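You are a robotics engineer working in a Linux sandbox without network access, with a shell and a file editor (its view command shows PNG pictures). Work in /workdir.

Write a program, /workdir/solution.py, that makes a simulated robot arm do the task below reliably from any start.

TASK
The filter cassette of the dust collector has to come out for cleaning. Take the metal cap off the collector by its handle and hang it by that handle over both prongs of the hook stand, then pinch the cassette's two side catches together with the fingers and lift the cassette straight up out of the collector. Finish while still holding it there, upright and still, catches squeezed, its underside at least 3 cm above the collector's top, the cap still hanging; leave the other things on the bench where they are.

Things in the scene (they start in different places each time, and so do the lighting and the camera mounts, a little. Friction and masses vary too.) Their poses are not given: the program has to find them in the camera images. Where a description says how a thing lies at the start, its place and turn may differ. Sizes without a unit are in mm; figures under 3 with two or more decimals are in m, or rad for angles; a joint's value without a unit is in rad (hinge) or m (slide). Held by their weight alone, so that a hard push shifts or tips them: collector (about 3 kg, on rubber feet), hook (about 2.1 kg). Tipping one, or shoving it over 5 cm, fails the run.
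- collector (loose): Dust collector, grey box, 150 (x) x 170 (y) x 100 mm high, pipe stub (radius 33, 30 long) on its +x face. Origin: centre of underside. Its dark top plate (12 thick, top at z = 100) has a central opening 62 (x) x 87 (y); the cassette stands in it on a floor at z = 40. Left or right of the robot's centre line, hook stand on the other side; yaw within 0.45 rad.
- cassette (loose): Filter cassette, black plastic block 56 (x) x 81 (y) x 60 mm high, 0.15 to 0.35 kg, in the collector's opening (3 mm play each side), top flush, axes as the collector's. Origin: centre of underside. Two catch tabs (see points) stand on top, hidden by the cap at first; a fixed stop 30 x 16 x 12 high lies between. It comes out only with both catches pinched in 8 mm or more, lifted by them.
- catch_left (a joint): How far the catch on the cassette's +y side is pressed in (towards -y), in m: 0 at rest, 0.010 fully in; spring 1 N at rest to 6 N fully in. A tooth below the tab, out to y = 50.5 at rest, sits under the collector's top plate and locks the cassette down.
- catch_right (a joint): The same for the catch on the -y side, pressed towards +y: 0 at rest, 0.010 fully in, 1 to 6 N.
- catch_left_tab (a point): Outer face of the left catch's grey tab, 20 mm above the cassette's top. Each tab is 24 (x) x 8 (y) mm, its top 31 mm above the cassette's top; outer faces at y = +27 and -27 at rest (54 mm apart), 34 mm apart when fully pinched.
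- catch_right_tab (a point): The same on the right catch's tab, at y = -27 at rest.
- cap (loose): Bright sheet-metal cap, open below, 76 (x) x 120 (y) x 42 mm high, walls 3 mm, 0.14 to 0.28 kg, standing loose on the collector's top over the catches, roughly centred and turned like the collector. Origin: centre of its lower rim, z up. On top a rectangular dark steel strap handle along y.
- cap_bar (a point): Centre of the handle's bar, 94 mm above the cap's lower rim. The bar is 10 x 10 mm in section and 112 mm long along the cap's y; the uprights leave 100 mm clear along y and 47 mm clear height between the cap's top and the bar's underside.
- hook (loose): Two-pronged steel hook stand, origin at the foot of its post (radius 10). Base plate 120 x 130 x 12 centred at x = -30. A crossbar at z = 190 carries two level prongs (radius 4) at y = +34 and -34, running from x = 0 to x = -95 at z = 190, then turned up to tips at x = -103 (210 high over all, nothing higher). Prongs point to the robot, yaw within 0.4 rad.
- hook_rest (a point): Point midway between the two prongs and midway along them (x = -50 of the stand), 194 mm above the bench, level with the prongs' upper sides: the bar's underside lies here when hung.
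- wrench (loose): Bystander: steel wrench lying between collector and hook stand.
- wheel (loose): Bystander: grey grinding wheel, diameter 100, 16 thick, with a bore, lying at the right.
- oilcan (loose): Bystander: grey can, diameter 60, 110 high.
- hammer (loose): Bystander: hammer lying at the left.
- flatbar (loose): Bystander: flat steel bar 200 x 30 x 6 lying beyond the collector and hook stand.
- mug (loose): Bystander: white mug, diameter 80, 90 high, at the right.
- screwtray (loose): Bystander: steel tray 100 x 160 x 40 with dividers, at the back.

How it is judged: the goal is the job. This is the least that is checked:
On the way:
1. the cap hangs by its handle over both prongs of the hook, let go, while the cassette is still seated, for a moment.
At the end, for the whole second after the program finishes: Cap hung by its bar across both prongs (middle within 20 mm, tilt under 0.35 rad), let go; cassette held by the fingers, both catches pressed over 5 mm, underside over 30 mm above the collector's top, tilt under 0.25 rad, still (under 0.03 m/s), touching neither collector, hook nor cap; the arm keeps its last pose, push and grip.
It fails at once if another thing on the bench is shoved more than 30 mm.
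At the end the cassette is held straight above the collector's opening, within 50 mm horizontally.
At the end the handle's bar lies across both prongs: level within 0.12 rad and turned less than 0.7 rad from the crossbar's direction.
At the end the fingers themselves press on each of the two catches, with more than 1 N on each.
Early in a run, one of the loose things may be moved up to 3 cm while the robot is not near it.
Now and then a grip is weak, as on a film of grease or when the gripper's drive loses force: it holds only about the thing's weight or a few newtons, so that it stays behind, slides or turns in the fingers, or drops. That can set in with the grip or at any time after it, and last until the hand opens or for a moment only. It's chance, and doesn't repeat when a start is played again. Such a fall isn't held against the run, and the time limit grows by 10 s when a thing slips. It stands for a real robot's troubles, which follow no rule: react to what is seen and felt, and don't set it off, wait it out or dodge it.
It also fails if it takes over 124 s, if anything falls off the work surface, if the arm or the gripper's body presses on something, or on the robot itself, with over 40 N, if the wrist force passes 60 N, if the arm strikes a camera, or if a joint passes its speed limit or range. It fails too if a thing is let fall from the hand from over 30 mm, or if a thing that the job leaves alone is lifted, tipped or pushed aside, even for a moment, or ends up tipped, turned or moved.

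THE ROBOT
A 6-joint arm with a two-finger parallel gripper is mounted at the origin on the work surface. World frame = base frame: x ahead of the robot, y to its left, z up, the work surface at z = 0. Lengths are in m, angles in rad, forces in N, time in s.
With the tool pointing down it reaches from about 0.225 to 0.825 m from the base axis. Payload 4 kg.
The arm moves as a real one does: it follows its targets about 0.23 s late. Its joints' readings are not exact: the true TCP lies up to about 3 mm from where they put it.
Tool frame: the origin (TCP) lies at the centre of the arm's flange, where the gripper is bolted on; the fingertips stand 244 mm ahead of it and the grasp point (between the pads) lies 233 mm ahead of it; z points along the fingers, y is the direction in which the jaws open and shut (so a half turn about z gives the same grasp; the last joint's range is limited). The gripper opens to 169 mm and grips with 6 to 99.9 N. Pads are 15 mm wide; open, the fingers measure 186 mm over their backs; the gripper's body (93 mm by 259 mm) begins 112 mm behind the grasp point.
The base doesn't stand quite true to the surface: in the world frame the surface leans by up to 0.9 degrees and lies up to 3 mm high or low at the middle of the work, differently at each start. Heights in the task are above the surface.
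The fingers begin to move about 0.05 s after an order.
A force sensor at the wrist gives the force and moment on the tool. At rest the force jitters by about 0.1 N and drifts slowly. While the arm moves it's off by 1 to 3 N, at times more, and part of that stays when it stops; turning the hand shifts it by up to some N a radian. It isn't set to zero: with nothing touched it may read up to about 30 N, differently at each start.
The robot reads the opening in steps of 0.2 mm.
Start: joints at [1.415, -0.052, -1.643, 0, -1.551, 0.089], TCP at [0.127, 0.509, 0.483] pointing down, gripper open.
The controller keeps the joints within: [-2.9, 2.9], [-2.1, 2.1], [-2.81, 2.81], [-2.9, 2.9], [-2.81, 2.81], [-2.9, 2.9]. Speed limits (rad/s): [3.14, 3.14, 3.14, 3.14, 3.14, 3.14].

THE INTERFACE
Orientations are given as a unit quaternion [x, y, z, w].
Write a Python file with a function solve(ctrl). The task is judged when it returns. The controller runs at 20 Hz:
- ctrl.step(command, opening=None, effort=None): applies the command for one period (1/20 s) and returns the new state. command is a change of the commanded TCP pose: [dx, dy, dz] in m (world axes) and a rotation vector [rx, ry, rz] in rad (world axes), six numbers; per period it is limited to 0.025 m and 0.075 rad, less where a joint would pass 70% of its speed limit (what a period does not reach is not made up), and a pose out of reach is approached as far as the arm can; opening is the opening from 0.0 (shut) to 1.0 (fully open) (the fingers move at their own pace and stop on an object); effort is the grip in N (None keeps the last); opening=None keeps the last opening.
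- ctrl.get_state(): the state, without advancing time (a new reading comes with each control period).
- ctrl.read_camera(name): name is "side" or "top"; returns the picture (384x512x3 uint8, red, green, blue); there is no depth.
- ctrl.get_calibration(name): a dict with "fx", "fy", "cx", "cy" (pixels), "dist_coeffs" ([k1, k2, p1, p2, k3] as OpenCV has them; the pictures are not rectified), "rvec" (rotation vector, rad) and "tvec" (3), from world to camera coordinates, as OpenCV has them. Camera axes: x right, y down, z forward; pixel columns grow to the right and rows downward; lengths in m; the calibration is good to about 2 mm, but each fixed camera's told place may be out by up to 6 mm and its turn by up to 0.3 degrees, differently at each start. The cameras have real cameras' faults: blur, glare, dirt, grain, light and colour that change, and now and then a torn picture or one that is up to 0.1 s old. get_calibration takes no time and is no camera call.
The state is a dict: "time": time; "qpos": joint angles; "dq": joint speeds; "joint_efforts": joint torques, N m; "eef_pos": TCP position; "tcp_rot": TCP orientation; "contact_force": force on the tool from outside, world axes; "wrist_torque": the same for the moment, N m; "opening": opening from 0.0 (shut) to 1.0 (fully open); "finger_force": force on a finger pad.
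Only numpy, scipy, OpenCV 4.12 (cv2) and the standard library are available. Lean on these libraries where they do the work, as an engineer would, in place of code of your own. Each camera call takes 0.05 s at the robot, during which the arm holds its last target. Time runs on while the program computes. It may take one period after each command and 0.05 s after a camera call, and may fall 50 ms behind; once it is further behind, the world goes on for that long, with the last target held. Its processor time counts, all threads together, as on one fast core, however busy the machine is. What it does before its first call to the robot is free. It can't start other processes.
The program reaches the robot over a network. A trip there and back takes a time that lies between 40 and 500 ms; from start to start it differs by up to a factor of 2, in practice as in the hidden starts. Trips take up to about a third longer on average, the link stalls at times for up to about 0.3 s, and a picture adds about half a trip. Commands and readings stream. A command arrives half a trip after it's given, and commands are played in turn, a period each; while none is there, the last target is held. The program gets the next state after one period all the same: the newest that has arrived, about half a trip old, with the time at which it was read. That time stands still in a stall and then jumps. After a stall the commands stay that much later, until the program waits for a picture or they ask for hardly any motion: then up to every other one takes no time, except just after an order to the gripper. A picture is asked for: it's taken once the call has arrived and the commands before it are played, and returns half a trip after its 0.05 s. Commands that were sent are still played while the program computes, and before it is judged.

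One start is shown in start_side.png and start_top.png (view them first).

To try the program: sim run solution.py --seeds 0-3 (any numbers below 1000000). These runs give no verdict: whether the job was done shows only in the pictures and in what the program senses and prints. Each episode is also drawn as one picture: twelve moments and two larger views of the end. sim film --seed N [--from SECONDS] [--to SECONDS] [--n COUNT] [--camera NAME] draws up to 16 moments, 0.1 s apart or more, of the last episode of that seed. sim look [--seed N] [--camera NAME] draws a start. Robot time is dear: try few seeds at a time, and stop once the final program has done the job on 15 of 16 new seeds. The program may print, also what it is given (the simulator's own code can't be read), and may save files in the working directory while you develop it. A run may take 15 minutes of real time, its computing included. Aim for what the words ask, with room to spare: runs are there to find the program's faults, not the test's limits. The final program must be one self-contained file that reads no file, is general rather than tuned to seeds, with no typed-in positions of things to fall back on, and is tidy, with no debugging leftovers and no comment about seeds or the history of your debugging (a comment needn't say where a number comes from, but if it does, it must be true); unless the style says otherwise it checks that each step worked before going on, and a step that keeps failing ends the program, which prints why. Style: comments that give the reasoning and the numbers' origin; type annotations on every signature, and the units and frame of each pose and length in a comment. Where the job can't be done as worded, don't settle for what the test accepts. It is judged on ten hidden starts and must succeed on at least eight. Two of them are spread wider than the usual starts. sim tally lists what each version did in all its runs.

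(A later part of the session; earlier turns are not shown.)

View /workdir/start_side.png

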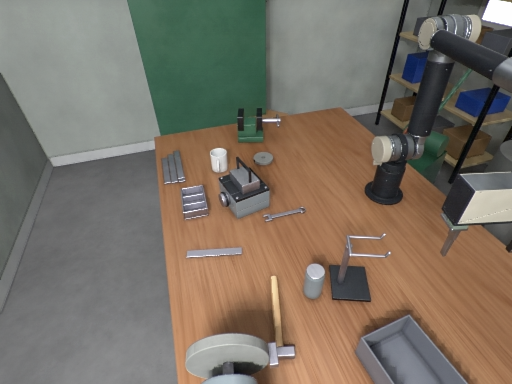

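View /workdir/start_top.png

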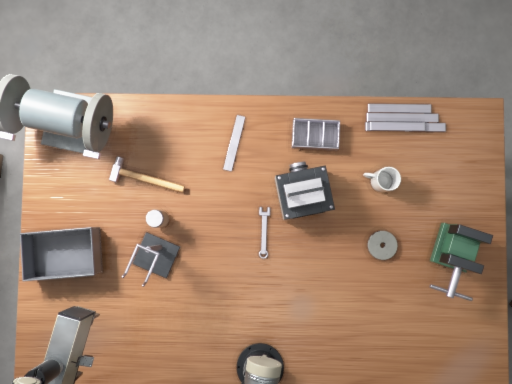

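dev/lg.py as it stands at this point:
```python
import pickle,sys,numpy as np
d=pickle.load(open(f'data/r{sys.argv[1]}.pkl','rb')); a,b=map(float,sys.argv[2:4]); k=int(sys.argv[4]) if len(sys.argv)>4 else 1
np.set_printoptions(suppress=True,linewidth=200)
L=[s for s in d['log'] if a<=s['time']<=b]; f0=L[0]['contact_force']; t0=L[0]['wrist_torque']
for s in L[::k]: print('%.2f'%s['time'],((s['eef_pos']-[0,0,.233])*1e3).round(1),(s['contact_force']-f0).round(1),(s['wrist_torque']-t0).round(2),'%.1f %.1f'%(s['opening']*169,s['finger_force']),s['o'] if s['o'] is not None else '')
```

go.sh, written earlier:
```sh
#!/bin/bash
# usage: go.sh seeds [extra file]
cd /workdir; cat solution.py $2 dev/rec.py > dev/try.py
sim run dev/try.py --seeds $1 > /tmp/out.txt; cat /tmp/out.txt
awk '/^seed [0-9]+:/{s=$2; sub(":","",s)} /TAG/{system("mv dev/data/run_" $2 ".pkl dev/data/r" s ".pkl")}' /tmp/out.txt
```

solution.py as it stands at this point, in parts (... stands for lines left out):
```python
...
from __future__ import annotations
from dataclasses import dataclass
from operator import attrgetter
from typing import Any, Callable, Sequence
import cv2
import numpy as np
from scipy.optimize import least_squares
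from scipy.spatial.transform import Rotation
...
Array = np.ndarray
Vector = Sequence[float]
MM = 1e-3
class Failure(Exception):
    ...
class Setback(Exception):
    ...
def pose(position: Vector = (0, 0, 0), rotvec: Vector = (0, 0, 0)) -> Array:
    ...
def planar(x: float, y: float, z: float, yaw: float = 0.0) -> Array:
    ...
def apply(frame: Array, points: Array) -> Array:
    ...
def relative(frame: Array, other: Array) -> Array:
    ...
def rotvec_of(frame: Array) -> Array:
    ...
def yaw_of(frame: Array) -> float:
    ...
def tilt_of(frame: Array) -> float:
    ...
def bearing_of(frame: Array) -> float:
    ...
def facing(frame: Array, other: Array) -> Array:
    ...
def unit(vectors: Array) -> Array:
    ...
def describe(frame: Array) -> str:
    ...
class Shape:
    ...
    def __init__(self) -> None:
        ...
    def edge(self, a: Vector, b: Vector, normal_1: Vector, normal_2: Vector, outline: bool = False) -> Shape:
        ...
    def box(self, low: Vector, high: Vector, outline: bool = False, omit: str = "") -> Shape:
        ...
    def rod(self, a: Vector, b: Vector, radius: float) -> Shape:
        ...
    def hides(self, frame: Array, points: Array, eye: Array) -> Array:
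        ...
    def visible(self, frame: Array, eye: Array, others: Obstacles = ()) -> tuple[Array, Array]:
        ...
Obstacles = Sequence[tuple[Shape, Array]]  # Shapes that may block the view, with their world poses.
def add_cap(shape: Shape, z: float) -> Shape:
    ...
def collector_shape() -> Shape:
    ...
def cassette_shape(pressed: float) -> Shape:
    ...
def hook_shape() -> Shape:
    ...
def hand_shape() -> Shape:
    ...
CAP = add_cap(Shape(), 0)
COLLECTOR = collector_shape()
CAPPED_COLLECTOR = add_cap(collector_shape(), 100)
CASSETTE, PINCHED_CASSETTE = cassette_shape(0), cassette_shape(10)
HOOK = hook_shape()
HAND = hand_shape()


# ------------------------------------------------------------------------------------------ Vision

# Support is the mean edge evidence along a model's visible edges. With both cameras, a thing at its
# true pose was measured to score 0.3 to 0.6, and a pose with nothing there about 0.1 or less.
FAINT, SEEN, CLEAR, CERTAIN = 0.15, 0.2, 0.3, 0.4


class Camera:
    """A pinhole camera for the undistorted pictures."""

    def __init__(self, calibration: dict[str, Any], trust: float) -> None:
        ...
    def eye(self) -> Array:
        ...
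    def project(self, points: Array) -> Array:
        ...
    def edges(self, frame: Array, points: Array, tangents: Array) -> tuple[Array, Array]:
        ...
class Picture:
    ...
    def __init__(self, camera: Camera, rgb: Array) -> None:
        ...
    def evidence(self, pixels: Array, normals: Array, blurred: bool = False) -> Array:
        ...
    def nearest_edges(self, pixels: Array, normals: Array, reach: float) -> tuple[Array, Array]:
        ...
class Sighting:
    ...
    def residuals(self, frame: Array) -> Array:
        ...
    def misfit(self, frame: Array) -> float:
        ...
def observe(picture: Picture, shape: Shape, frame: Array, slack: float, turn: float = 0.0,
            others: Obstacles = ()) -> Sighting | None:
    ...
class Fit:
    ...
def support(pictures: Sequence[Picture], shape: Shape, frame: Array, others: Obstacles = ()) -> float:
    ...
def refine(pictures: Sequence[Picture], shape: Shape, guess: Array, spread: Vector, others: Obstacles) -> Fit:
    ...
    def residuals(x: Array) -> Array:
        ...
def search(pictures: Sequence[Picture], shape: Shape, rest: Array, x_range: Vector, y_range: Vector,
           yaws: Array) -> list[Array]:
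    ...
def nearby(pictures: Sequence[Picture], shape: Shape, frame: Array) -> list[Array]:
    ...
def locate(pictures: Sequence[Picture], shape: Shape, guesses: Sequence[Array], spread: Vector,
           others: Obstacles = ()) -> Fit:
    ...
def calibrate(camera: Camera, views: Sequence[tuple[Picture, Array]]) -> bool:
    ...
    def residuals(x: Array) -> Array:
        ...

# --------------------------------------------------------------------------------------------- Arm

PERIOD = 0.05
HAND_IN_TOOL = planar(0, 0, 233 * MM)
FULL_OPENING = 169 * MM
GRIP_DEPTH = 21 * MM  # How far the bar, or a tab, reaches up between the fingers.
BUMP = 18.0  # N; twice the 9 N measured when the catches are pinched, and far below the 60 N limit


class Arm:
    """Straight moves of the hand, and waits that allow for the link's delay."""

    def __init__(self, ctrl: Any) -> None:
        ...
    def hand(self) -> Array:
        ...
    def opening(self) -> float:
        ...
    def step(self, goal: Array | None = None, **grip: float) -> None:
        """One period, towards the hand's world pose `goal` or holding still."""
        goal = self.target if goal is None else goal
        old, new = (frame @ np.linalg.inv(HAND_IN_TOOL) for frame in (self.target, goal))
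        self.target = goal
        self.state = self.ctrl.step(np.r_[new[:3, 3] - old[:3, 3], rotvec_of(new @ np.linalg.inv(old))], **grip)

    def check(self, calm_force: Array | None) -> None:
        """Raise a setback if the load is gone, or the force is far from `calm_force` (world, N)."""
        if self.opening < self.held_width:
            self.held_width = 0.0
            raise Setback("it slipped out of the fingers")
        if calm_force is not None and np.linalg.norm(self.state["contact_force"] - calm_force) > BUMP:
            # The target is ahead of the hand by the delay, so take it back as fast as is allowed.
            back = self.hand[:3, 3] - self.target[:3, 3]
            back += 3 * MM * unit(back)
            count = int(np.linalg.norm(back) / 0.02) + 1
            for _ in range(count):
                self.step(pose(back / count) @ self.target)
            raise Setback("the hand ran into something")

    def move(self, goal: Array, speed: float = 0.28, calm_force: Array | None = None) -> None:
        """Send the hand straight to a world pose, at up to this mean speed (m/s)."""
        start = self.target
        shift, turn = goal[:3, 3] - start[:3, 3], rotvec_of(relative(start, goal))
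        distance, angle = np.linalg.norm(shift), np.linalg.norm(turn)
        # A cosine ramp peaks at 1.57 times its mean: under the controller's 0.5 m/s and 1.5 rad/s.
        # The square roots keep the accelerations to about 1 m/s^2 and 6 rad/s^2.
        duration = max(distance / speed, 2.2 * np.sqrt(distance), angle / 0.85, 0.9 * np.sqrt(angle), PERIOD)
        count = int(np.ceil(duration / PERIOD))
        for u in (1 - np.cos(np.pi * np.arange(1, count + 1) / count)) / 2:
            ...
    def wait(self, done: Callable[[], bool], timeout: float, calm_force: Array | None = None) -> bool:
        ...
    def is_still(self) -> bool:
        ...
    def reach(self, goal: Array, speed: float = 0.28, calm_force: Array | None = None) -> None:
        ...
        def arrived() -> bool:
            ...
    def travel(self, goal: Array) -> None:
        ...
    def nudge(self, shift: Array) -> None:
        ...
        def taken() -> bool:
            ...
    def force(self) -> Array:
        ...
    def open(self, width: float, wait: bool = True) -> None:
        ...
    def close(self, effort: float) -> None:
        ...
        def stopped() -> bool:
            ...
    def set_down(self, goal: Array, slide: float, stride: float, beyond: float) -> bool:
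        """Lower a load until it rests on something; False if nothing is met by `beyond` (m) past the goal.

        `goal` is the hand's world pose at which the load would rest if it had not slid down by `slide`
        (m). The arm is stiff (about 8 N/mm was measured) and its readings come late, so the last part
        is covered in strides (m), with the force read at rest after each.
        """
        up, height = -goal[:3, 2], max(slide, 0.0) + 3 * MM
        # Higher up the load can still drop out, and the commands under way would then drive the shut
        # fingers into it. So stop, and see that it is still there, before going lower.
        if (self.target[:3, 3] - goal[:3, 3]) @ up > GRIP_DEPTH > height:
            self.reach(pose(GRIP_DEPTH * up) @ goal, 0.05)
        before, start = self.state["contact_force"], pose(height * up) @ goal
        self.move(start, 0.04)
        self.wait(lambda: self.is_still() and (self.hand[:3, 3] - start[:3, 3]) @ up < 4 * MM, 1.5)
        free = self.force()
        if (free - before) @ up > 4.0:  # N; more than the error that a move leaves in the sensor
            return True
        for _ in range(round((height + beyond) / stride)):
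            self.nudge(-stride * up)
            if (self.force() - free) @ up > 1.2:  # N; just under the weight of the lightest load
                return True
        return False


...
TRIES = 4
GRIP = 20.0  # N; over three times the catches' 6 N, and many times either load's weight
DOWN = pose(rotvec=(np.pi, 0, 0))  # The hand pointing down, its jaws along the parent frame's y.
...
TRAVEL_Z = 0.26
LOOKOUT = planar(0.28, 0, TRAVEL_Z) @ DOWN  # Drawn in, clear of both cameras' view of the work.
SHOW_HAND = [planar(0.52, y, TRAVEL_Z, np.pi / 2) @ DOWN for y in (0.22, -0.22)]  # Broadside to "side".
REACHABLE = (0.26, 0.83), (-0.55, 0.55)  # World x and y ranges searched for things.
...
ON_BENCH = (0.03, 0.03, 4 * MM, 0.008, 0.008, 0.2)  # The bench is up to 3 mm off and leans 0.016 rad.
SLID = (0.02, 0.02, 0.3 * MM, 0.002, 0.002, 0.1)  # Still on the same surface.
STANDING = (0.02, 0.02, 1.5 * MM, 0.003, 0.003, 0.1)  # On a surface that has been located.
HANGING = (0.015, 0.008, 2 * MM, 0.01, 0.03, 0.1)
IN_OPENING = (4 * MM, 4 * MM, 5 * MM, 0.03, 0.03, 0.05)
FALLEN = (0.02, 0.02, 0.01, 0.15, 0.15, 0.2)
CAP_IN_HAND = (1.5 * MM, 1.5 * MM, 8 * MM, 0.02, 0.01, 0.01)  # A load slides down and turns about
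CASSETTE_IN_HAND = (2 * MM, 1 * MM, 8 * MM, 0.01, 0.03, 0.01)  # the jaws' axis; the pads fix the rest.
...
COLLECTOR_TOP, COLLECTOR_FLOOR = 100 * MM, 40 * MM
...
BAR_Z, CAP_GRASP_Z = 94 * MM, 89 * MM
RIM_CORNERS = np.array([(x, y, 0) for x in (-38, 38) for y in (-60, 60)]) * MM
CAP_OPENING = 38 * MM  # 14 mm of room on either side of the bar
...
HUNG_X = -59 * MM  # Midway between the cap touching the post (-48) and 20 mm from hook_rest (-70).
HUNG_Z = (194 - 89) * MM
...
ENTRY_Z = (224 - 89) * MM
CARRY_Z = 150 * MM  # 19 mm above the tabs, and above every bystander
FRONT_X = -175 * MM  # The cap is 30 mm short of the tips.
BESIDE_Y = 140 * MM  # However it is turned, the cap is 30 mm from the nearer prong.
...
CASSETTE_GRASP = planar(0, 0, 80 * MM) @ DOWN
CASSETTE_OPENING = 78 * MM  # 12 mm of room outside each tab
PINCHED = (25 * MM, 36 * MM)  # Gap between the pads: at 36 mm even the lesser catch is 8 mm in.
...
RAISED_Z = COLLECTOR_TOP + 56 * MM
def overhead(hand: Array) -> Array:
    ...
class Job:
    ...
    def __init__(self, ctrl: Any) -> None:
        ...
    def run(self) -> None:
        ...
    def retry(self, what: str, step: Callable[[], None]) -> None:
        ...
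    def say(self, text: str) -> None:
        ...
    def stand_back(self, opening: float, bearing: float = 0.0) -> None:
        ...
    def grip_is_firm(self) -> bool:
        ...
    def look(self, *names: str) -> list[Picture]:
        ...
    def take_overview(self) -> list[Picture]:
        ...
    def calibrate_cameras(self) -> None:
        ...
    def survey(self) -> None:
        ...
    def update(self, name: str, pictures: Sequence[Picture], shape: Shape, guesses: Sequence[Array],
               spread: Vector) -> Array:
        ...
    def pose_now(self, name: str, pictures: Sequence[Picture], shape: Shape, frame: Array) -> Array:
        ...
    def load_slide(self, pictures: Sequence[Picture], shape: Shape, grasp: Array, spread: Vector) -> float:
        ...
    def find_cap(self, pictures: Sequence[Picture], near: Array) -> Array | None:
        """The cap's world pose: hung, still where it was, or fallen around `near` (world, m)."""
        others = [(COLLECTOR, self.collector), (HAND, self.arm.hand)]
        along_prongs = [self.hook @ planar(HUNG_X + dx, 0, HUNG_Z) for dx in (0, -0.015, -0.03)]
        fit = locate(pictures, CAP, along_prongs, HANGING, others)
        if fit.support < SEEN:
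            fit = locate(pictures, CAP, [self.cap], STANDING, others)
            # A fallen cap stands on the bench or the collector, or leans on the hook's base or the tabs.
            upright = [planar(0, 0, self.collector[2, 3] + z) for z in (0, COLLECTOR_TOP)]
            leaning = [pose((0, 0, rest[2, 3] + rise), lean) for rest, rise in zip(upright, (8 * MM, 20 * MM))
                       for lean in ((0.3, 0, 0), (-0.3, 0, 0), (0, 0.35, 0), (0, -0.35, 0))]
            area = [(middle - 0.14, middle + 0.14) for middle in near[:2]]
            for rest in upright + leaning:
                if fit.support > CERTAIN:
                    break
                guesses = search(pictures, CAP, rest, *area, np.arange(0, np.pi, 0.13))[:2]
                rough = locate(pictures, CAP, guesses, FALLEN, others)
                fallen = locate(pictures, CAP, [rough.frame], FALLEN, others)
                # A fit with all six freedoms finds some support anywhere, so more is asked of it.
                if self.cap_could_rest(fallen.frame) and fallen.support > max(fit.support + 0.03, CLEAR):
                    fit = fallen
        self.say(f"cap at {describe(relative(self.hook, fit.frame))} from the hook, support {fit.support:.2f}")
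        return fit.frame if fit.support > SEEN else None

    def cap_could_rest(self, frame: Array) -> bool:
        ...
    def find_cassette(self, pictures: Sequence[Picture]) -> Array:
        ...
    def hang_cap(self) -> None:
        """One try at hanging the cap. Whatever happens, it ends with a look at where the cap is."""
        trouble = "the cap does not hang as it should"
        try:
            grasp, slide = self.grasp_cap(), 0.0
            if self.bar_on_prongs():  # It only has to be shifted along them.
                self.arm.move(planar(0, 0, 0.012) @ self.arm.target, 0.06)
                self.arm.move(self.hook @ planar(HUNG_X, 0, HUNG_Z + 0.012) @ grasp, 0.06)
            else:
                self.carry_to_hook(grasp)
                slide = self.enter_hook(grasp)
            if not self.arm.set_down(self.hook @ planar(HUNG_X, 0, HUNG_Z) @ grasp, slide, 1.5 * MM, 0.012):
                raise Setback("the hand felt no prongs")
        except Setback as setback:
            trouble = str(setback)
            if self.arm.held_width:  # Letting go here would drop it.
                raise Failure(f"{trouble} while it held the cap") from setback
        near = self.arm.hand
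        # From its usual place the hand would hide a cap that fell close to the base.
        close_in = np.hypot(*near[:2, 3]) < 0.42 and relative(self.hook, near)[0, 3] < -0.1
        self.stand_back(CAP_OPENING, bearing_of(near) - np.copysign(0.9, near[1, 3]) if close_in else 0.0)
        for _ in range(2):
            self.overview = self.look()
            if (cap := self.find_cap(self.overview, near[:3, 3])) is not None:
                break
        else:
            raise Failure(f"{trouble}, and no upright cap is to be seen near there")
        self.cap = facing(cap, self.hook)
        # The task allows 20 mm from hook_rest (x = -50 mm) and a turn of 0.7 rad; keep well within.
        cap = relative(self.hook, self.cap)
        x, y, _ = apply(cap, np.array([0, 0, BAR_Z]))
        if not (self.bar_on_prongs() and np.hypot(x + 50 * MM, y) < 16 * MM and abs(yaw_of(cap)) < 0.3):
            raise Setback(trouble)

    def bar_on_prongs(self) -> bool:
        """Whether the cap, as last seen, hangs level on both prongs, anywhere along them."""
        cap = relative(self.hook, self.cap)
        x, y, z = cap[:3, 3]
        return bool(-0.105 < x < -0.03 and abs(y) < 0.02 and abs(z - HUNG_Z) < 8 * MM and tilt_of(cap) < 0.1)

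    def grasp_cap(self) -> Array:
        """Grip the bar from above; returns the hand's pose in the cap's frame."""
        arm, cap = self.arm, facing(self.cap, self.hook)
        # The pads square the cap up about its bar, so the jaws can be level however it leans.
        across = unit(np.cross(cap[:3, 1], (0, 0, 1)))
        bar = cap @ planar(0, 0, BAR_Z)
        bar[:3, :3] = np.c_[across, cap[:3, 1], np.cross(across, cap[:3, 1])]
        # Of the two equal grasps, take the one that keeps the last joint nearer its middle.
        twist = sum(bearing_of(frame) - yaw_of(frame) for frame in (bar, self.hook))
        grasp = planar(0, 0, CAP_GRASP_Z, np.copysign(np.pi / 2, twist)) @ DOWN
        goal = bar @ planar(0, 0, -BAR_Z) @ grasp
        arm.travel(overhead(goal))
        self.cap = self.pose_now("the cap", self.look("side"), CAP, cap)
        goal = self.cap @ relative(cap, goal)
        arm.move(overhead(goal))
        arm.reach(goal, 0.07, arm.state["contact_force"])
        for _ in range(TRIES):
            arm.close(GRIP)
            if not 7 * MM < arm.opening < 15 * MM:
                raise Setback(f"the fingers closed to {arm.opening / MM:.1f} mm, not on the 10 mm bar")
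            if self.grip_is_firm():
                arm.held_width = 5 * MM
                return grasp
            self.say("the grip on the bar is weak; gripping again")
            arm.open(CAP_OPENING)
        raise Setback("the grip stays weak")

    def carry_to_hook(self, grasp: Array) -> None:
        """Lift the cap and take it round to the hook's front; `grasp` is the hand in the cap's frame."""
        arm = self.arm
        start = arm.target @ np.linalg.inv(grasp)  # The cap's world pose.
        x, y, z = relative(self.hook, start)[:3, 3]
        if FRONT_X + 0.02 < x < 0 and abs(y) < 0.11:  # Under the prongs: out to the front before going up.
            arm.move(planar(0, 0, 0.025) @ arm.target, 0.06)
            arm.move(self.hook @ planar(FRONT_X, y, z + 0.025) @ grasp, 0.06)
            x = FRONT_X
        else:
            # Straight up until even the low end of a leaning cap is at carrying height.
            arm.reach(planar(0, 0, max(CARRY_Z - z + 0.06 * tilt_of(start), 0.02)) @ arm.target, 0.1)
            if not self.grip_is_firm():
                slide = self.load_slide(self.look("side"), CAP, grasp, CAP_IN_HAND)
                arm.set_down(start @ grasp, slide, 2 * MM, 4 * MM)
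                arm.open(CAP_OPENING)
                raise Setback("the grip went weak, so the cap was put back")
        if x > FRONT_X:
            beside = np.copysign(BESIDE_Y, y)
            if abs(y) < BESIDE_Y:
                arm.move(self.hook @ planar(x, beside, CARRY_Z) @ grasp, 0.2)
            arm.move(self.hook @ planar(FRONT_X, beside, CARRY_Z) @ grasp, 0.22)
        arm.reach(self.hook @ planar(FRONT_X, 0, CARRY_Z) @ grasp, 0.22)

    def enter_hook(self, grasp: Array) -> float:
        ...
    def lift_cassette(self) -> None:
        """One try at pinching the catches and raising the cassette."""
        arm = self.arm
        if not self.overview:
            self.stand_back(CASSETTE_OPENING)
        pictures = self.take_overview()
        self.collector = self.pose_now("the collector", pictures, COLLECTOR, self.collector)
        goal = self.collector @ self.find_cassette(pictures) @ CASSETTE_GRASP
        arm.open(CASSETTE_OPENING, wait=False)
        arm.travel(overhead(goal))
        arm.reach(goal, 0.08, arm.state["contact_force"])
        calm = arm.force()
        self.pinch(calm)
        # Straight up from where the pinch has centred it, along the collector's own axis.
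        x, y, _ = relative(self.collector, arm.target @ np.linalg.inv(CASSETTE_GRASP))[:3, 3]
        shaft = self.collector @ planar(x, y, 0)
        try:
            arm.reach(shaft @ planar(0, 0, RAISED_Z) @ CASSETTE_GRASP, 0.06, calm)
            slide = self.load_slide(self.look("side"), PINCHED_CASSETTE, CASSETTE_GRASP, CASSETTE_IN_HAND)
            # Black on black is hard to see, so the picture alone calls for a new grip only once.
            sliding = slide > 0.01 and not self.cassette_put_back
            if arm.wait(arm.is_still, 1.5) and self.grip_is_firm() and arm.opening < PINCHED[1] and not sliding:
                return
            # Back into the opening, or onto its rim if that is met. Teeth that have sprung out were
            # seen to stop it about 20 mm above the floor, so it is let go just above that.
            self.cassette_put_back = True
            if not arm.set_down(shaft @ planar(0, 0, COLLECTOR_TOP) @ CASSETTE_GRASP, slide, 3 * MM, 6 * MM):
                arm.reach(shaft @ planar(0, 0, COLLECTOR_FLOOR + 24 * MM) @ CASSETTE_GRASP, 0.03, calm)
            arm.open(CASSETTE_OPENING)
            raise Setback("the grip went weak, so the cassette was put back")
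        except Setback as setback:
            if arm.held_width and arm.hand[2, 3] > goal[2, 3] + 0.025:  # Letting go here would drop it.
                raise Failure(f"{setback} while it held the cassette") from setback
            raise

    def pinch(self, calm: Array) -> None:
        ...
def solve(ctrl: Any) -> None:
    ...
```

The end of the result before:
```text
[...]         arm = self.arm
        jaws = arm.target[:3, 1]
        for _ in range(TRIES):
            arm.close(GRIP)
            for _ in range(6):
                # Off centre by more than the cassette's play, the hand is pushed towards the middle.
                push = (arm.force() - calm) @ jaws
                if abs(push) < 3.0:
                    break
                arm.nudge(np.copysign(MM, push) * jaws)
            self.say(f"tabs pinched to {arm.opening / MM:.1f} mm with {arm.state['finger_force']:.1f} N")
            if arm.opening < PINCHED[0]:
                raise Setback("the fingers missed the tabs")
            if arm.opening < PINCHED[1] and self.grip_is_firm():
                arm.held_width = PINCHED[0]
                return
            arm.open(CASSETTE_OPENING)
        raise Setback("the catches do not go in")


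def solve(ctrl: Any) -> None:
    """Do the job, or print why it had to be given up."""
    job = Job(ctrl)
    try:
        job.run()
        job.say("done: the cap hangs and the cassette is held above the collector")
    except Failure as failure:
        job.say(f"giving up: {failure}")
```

```bash
cd /workdir; python3 - <<'E'
s=open('solution.py').read()
def rep(a,b):
    global s
    assert s.count(a)==1,(s.count(a),a); s=s.replace(a,b)
rep('''            area = [(middle - 0.14, middle + 0.14) for middle in near[:2]]
            for rest in upright + leaning:
                if fit.support > CERTAIN:
                    break
''','''            for rest in upright + leaning:
                if fit.support > CERTAIN:
                    break
                radius = 0.28 if rest is upright[0] else 0.14  # m; on the open bench it can bounce far
                area = [(middle - radius, middle + radius) for middle in near[:2]]
''')
rep("# N; twice the 9 N measured when the catches are pinched, and far below the 60 N limit","# N; above the 6 to 11 N measured when the catches are pinched, far below the 60 N limit")
rep("was measured to score 0.3 to 0.6","was measured to score about 0.3 to 0.6")
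rep('''        if FRONT_X + 0.02 < x < 0''','''        if FRONT_X + 0.02 < x < 0''')
rep("start = arm.target @ np.linalg.inv(grasp)  # The cap's world pose.\n        x, y, z = relative(self.hook, start)[:3, 3]\n","start = arm.target @ np.linalg.inv(grasp)  # The cap's world pose.\n        x, y, z = relative(self.hook, start)[:3, 3]  # m, hook frame, as are the lengths below\n")
rep("        x, y, z = cap[:3, 3]\n        return bool(-0.105","        x, y, z = cap[:3, 3]  # m, hook frame\n        return bool(-0.105")
rep("        x, y, _ = apply(cap, np.array([0, 0, BAR_Z]))\n","        x, y, _ = apply(cap, np.array([0, 0, BAR_Z]))  # The bar's middle; m, hook frame.\n")
rep("        shaft = self.collector @ planar(x, y, 0)\n","        shaft = self.collector @ planar(x, y, 0)  # The collector's world pose, shifted onto that line.\n")
rep("        goal = self.collector @ self.find_cassette(pictures) @ CASSETTE_GRASP\n","        goal = self.collector @ self.find_cassette(pictures) @ CASSETTE_GRASP  # The hand's world pose.\n")
rep("        goal = bar @ planar(0, 0, -BAR_Z) @ grasp\n","        goal = bar @ planar(0, 0, -BAR_Z) @ grasp  # The hand's world pose.\n")
rep("        near = self.arm.hand\n","        near = self.arm.hand  # The world pose at which the cap left the hand.\n")
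open('solution.py','w').write(s)
E
echo "{'56862':[('drop','enter',3.0)],'82744':[('weak',1,1.1),('weak',3,1.8)],'93365':[('drop','enter',1.9),('drop',3,1.9)],'50703':[('drop','enter',0.0)]}" > dev/plan.txt; dev/go.sh 0-3 dev/inject.py | grep -v -e printed -e TAG -e " at (.*tilt [0-9.]*, support"
```

```text
seed 0: ran (60.24 s, 1.32 s of it while the program computed)
  peaks (forces smoothed over 0.04 s; joint_speed as a share of its limit): {'wrist_N': 48.25, 'joint_speed': 0.54}
    INJECT drop 26.9167
     33.8 s  cap at (-64.1, -0.7, 105.7) mm, yaw -0.04, tilt 0.03 from the hook, support 0.32
     33.8 s  hanging the cap, try 1: it slipped out of the fingers
     49.1 s  cap at (-59.2, -0.3, 105.4) mm, yaw -0.01, tilt 0.00 from the hook, support 0.43
     49.1 s  cassette at (1.1, 2.3, 40.9) mm, yaw -0.01, tilt 0.00 from the collector, support 0.39
     55.1 s  tabs pinched to 31.3 mm with 20.0 N
     58.6 s  done: the cap hangs and the cassette is held above the collector
seed 1: ran (86.24 s, 1.42 s of it while the program computed)
  peaks (forces smoothed over 0.04 s; joint_speed as a share of its limit): {'wrist_N': 8.32, 'joint_speed': 0.55}
    INJECT weak 18.9667
     30.7 s  cap at (45.4, -457.7, 99.2) mm, yaw 0.43, tilt 0.01 from the hook, support 0.51
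     30.7 s  hanging the cap, try 1: the grip went weak, so the cap was put back
     54.2 s  cap at (-59.1, -0.0, 104.8) mm, yaw -0.00, tilt 0.00 from the hook, support 0.40
     54.2 s  cassette at (-1.3, -2.3, 39.3) mm, yaw -0.01, tilt 0.02 from the collector, support 0.36
     60.4 s  tabs pinched to 31.3 mm with 20.0 N
    INJECT weak 61.2
     71.9 s  lifting the cassette, try 1: the grip went weak, so the cassette was put back
     75.9 s  cassette at (-0.4, -1.6, 58.4) mm, yaw -0.00, tilt 0.01 from the collector, support 0.27
     81.6 s  tabs pinched to 31.1 mm with 20.0 N
     84.7 s  done: the cap hangs and the cassette is held above the collector
seed 2: ran (72.56 s, 1.72 s of it while the program computed)
  peaks (forces smoothed over 0.04 s; joint_speed as a share of its limit): {'wrist_N': 7.54, 'joint_speed': 0.55}
    INJECT drop 26.3583
     32.6 s  cap at (-226.0, -17.9, -4.6) mm, yaw 3.12, tilt 0.01 from the hook, support 0.55
     32.6 s  hanging the cap, try 1: it slipped out of the fingers
     60.6 s  cap at (-56.9, -0.5, 104.5) mm, yaw -0.00, tilt 0.02 from the hook, support 0.43
     60.6 s  cassette at (1.4, 1.3, 39.6) mm, yaw -0.00, tilt 0.00 from the collector, support 0.38
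     67.1 s  tabs pinched to 31.3 mm with 20.0 N
     70.8 s  done: the cap hangs and the cassette is held above the collector
seed 3: ran (43.48 s, 1.38 s of it while the program computed)
  peaks (forces smoothed over 0.04 s; joint_speed as a share of its limit): {'wrist_N': 9.27, 'joint_speed': 0.54}
    INJECT drop 26.25
     32.2 s  cap at (-56.5, 2.4, 103.9) mm, yaw -0.01, tilt 0.00 from the hook, support 0.39
     32.2 s  cassette at (-1.8, -2.2, 37.7) mm, yaw -0.00, tilt 0.01 from the collector, support 0.57
     38.2 s  tabs pinched to 31.3 mm with 20.0 N
     41.8 s  done: the cap hangs and the cassette is held above the collector
seed 0 drawn, picture: /workdir/pics/film_58_0.png
seed 1 drawn, picture: /workdir/pics/film_58_1.png
seed 2 drawn, picture: /workdir/pics/film_58_2.png
seed 3 drawn, picture: /workdir/pics/film_58_3.png
4 run
```

```bash
cd /workdir/dev; python3 lg.py 0 26.3 29.5 1
```

```text
26.32 [ 496.4 -125.8  226.5] [0. 0. 0.] [0. 0. 0.] 9.8 20.0 
26.36 [ 497.1 -125.7  225.9] [-0.1 -0.4 -0. ] [ 0.    0.   -0.01] 9.8 20.0 
26.42 [ 497.8 -125.6  225. ] [-0.2 -0.2 -0.2] [ 0.    0.04 -0.  ] 9.8 20.0 
26.46 [ 498.2 -125.6  224.5] [-0.2 -0.   0.6] [-0.01  0.05 -0.  ] 9.8 20.0 
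26.49 [ 498.5 -125.5  223.8] [-0.   0.2  0.8] [-0.    0.03 -0.01] 9.8 20.0 
26.57 [ 498.8 -125.5  221.8] [ 0.1 -0.2 -0.3] [-0.01  0.02 -0.01] 9.8 20.0 
26.62 [ 498.8 -125.5  220.7] [-0.4  0.2 -0.3] [-0.01  0.01  0.  ] 9.8 20.0 
26.67 [ 498.8 -125.4  219.9] [-0.1  0.5 -0.2] [ 0.01  0.04 -0.  ] 9.8 20.0 
26.72 [ 498.6 -125.4  219.3] [-0.3  0.1 -0.3] [ 0.    0.04 -0.  ] 9.8 20.0 
26.75 [ 498.5 -125.4  219. ] [-0.1 -0.3 -0.4] [-0.    0.02 -0.  ] 9.8 20.0 
26.80 [ 498.4 -125.4  218.7] [-0.2 -0.1 -0.1] [-0.    0.03 -0.  ] 9.8 20.0 
26.86 [ 498.2 -125.3  218.4] [-0.4 -0.  -0.1] [-0.02  0.03  0.  ] 9.8 20.0 
26.91 [ 498.2 -125.3  218.3] [-0.4  0.1 -0.2] [-0.01  0.08 -0.01] 9.8 20.0 
26.92 [ 498.2 -125.3  218.2] [-0.3  0.1 -0.2] [ 0.    0.07 -0.01] 9.8 20.0 
26.92 [ 498.2 -125.3  218.2] [-0.3  0.1 -0.2] [ 0.    0.07 -0.01] 9.8 20.0 
26.92 [ 498.2 -125.3  218.2] [-0.3  0.1 -0.2] [ 0.    0.07 -0.01] 9.8 20.0 
26.92 [ 498.2 -125.3  218.2] [-0.3  0.1 -0.2] [ 0.    0.07 -0.01] 9.8 20.0 
27.16 [ 498.3 -125.3  218. ] [-0.   0.  -0.2] [-0.01  0.02 -0.01] 9.8 20.0 0.08284023668639053
27.21 [ 498.3 -125.3  217.9] [-0.1  0.1 -0.2] [-0.    0.02 -0.01] 9.8 20.0 
27.24 [ 498.3 -125.3  217.9] [ 0.   0.3 -0.1] [-0.    0.03 -0.01] 9.8 20.0 
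27.31 [ 498.4 -125.3  217.8] [ 0.1  0.1 -0.3] [0.01 0.03 0.  ] 9.8 20.0 
27.36 [ 498.4 -125.3  217.8] [ 0.   0.2 -0.3] [ 0.01  0.02 -0.01] 9.8 20.0 
27.42 [ 498.4 -125.3  217.8] [ 0.1  0.2 -0.1] [ 0.    0.02 -0.01] 9.8 20.0 
27.47 [ 498.4 -125.3  217.8] [ 0.1  0.2 -0.1] [-0.    0.03 -0.  ] 9.8 20.0 
27.51 [ 498.4 -125.3  217.8] [ 0.3  0.3 -0.1] [-0.01  0.03 -0.  ] 9.8 20.0 0.0
27.56 [ 498.4 -125.3  217.8] [ 0.1  0.1 -0.2] [ 0.    0.02 -0.  ] 9.8 20.0 
27.61 [ 498.4 -125.3  217.9] [0.2 0.1 3.3] [-0.    0.02 -0.  ] 12.1 0.0 
27.67 [ 498.4 -125.3  217.9] [-0.2  0.2  2.3] [-0.01  0.02 -0.  ] 13.5 0.0 
27.71 [ 498.4 -125.3  217.8] [-0.1  0.3  2.2] [ 0.    0.02 -0.01] 13.7 0.0 
27.76 [ 498.4 -125.3  217.9] [0.  0.3 2.8] [-0.    0.03 -0.01] 13.9 0.0 
27.82 [ 498.4 -125.3  217.9] [-0.   0.3  2.6] [-0.02  0.03 -0.  ] 13.9 0.0 
27.87 [ 498.5 -125.4  217.7] [-0.  -0.   2.8] [-0.01  0.02 -0.01] 13.9 0.0 
27.90 [ 498.5 -125.4  217.3] [0.2 0.1 2.8] [-0.    0.03 -0.  ] 13.9 0.0 
27.93 [ 498.5 -125.4  216.7] [-0.5 -0.2  2.8] [-0.01  0.04 -0.  ] 13.1 0.0 
28.01 [ 498.4 -125.3  215.1] [-2.2  1.1 16.8] [ 0.25  0.48 -0.  ] 4.7 15.2 
28.04 [ 498.4 -125.3  215. ] [-3.5  1.7 25.2] [ 0.43  0.99 -0.  ] 4.7 18.9 0.22485207100591714
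28.10 [ 498.3 -125.3  214.7] [-6.   2.8 35.3] [ 0.69  1.66 -0.01] 4.7 23.4 
28.16 [ 498.  -125.2  214.5] [-8.4  4.3 43.8] [ 1.04  2.27 -0.  ] 4.7 27.4 
28.22 [ 497.4 -125.1  214.5] [-9.4  4.2 42.4] [ 0.95  2.28 -0.01] 4.7 26.7 
28.27 [ 497.1 -125.   214.4] [-10.1   4.7  47.7] [1.13 2.5  0.  ] 4.7 29.1 
28.30 [ 497.  -125.   214.3] [-10.3   5.2  50. ] [1.19 2.53 0.  ] 4.7 30.1 
28.37 [ 497.1 -125.   214.3] [-10.2   5.1  50. ] [1.2  2.56 0.01] 4.7 30.1 
28.40 [ 497.2 -125.   214.3] [-9.9  4.9 49.9] [1.2  2.59 0.01] 4.7 30.0 
28.42 [ 497.2 -125.   214.3] [-10.4   5.   49.8] [1.16 2.45 0.01] 4.7 29.9 
28.42 [ 497.2 -125.   214.3] [-10.4   5.   49.8] [1.16 2.45 0.01] 4.7 29.9 
28.42 [ 497.2 -125.   214.3] [-10.4   5.   49.8] [1.16 2.45 0.01] 4.7 29.9 
28.42 [ 497.2 -125.   214.3] [-10.4   5.   49.8] [1.16 2.45 0.01] 4.7 29.9 
28.42 [ 497.2 -125.   214.3] [-10.4   5.   49.8] [1.16 2.45 0.01] 4.7 29.9 
28.69 [ 500.8 -124.8  213.7] [ 3.8  3.2 41.8] [ 0.57 -0.57  0.03] 36.4 17.1 
28.74 [ 500.8 -124.8  213.7] [ 4.5  3.3 42.1] [ 0.58 -0.67  0.02] 37.4 17.2 
28.82 [ 500.8 -124.9  213.7] [ 5.2  3.2 41.9] [ 0.55 -0.81  0.02] 37.8 17.1 
28.86 [ 500.8 -124.8  213.7] [ 5.4  3.4 42.1] [ 0.55 -0.85  0.03] 37.8 17.1 
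28.91 [ 500.8 -124.9  213.7] [ 5.3  3.3 42.1] [ 0.55 -0.86  0.02] 37.8 17.1 
28.96 [ 500.8 -124.8  213.7] [ 5.4  3.3 42. ] [ 0.56 -0.87  0.03] 38.0 17.1 
29.02 [ 500.8 -124.8  213.7] [ 5.5  3.3 42.2] [ 0.56 -0.87  0.02] 38.0 17.1 
29.05 [ 500.8 -124.8  213.6] [ 5.3  3.3 42.1] [ 0.55 -0.86  0.02] 38.0 17.1 
29.12 [ 500.8 -124.8  213.6] [ 5.5  3.3 42. ] [ 0.56 -0.86  0.02] 38.0 17.1 
29.17 [ 500.8 -124.9  213.7] [ 5.4  3.2 42. ] [ 0.56 -0.86  0.03] 38.0 17.1 
29.22 [ 500.8 -124.8  213.6] [ 5.5  3.2 41.9] [ 0.55 -0.86  0.03] 38.0 17.1 
29.26 [ 500.8 -124.8  213.7] [ 5.3  3.4 42. ] [ 0.56 -0.87  0.03] 38.0 17.1 
29.32 [ 500.8 -124.9  213.7] [ 5.4  3.3 42.1] [ 0.56 -0.87  0.02] 38.0 17.1 
29.36 [ 500.8 -124.9  213.6] [ 5.4  3.2 42.1] [ 0.56 -0.86  0.02] 38.0 17.1 
29.41 [ 501.  -124.9  213.7] [ 5.1  2.9 39.9] [ 0.52 -0.91  0.03] 38.0 15.9 
29.46 [ 501.3 -124.9  213.8] [ 8.4  1.4 34.7] [ 0.05 -1.37  0.01] 38.0 13.1
```

```bash
cd /workdir; python3 - <<'E'
s=open('solution.py').read()
def rep(a,b):
    global s
    assert s.count(a)==1,(s.count(a),a); s=s.replace(a,b)
a=s.index("    def check("); b=s.index("    def move(")
s=s[:a]+'''    def check(self, calm_force: Array | None) -> None:
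        """Raise a setback if the load is gone, or the force is far from `calm_force` (world, N)."""
        lead = self.target[:3, 3] - self.hand[:3, 3]  # World, m: the way that the hand has yet to go.
        if self.opening < self.held_width:
            self.held_width = 0.0
            self.take_back(np.array([0, 0, min(lead[2], 0)]))  # Don't follow the load down.
            raise Setback("it slipped out of the fingers")
        if calm_force is not None and np.linalg.norm(self.state["contact_force"] - calm_force) > BUMP:
            self.take_back(lead)
            raise Setback("the hand ran into something")

    def take_back(self, way: Array) -> None:
        """Undo this much of the target's way (world, m) and 3 mm more, nearly as fast as is allowed."""
        way = way + 3 * MM * unit(way)
        count = int(np.linalg.norm(way) / 0.02) + 1
        for _ in range(count):
            self.step(pose(-way / count) @ self.target)

'''+s[b:]
rep('''        # Higher up the load can still drop out, and the commands under way would then drive the shut
        # fingers into it. So stop, and see that it is still there, before going lower.
        if (self.target[:3, 3] - goal[:3, 3]) @ up > GRIP_DEPTH > height:
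            self.reach(pose(GRIP_DEPTH * up) @ goal, 0.05)
''','''        # Above GRIP_DEPTH the load can still drop out, and the commands under way would then drive the
        # shut fingers into it. So that level is crossed 3 mm at a time, seeing that it is still there.
        if (self.target[:3, 3] - goal[:3, 3]) @ up > GRIP_DEPTH + 3 * MM > height:
            self.reach(pose((GRIP_DEPTH + 3 * MM) * up) @ goal, 0.05)
            for _ in range(min(3, int((GRIP_DEPTH + 3 * MM - height) / (3 * MM)))):
                self.nudge(-3 * MM * up)
''')
open('solution.py','w').write(s)
E
echo "{'56862':[('drop','enter',3.0)],'82744':[('drop','enter',2.5)],'93365':[('drop','enter',3.7)],'09547':[('drop','enter',4.4),('drop',2,1.7)]}" > dev/plan.txt; dev/go.sh 0,1,3,4 dev/inject.py | grep -v -e printed -e TAG -e drawn -e " at (.*tilt [0-9.]*, support"
```

```text
seed 0: ran (45.16 s, 1.48 s of it while the program computed)
  peaks (forces smoothed over 0.04 s; joint_speed as a share of its limit): {'wrist_N': 8.29, 'joint_speed': 0.54}
    INJECT drop 27.1583
     33.9 s  cap at (-63.4, 0.4, 105.2) mm, yaw 0.00, tilt 0.00 from the hook, support 0.43
     33.9 s  cassette at (1.1, 2.2, 40.8) mm, yaw -0.01, tilt 0.00 from the collector, support 0.39
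     40.0 s  tabs pinched to 31.3 mm with 20.0 N
     43.5 s  done: the cap hangs and the cassette is held above the collector
seed 1: ran (56.06 s, 1.62 s of it while the program computed)
  peaks (forces smoothed over 0.04 s; joint_speed as a share of its limit): {'wrist_N': 8.38, 'joint_speed': 0.55}
     24.9 s  cap at (44.8, -457.8, 99.2) mm, yaw 0.43, tilt 0.01 from the hook, support 0.52
     24.9 s  hanging the cap, try 1: it slipped out of the fingers
    INJECT drop 39.3667
     45.2 s  cap at (-59.2, -0.6, 104.9) mm, yaw -0.00, tilt 0.00 from the hook, support 0.40
     45.2 s  cassette at (-1.3, -2.2, 39.4) mm, yaw -0.01, tilt 0.02 from the collector, support 0.36
     51.2 s  tabs pinched to 31.3 mm with 20.0 N
     54.5 s  done: the cap hangs and the cassette is held above the collector
seed 3: ran (61.99 s, 1.67 s of it while the program computed)
  peaks (forces smoothed over 0.04 s; joint_speed as a share of its limit): {'wrist_N': 9.29, 'joint_speed': 0.54}
    INJECT drop 28.1
     34.2 s  cap at (-69.2, 2.4, 103.6) mm, yaw -0.00, tilt 0.01 from the hook, support 0.41
     34.2 s  hanging the cap, try 1: it slipped out of the fingers
     50.7 s  cap at (-58.2, 0.0, 104.3) mm, yaw -0.01, tilt 0.00 from the hook, support 0.39
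     50.7 s  cassette at (-1.8, -2.2, 37.7) mm, yaw -0.00, tilt 0.01 from the collector, support 0.57
     56.8 s  tabs pinched to 31.3 mm with 20.0 N
     60.3 s  done: the cap hangs and the cassette is held above the collector
seed 4: ran (60.58 s, 1.74 s of it while the program computed)
  peaks (forces smoothed over 0.04 s; joint_speed as a share of its limit): {'wrist_N': 45.84, 'joint_speed': 0.59}
    INJECT drop 28.4917
     36.4 s  cap at (-53.5, 0.2, 105.2) mm, yaw 0.00, tilt 0.01 from the hook, support 0.33
     36.4 s  cassette at (0.5, 4.3, 43.1) mm, yaw -0.00, tilt 0.00 from the collector, support 0.35
     43.1 s  tabs pinched to 31.3 mm with 20.0 N
    INJECT drop 43.7667
     44.8 s  lifting the cassette, try 1: it slipped out of the fingers
     49.6 s  cassette at (0.0, 2.8, 60.5) mm, yaw -0.01, tilt 0.00 from the collector, support 0.34
     55.9 s  tabs pinched to 31.1 mm with 19.9 N
     59.0 s  done: the cap hangs and the cassette is held above the collector
4 run
```

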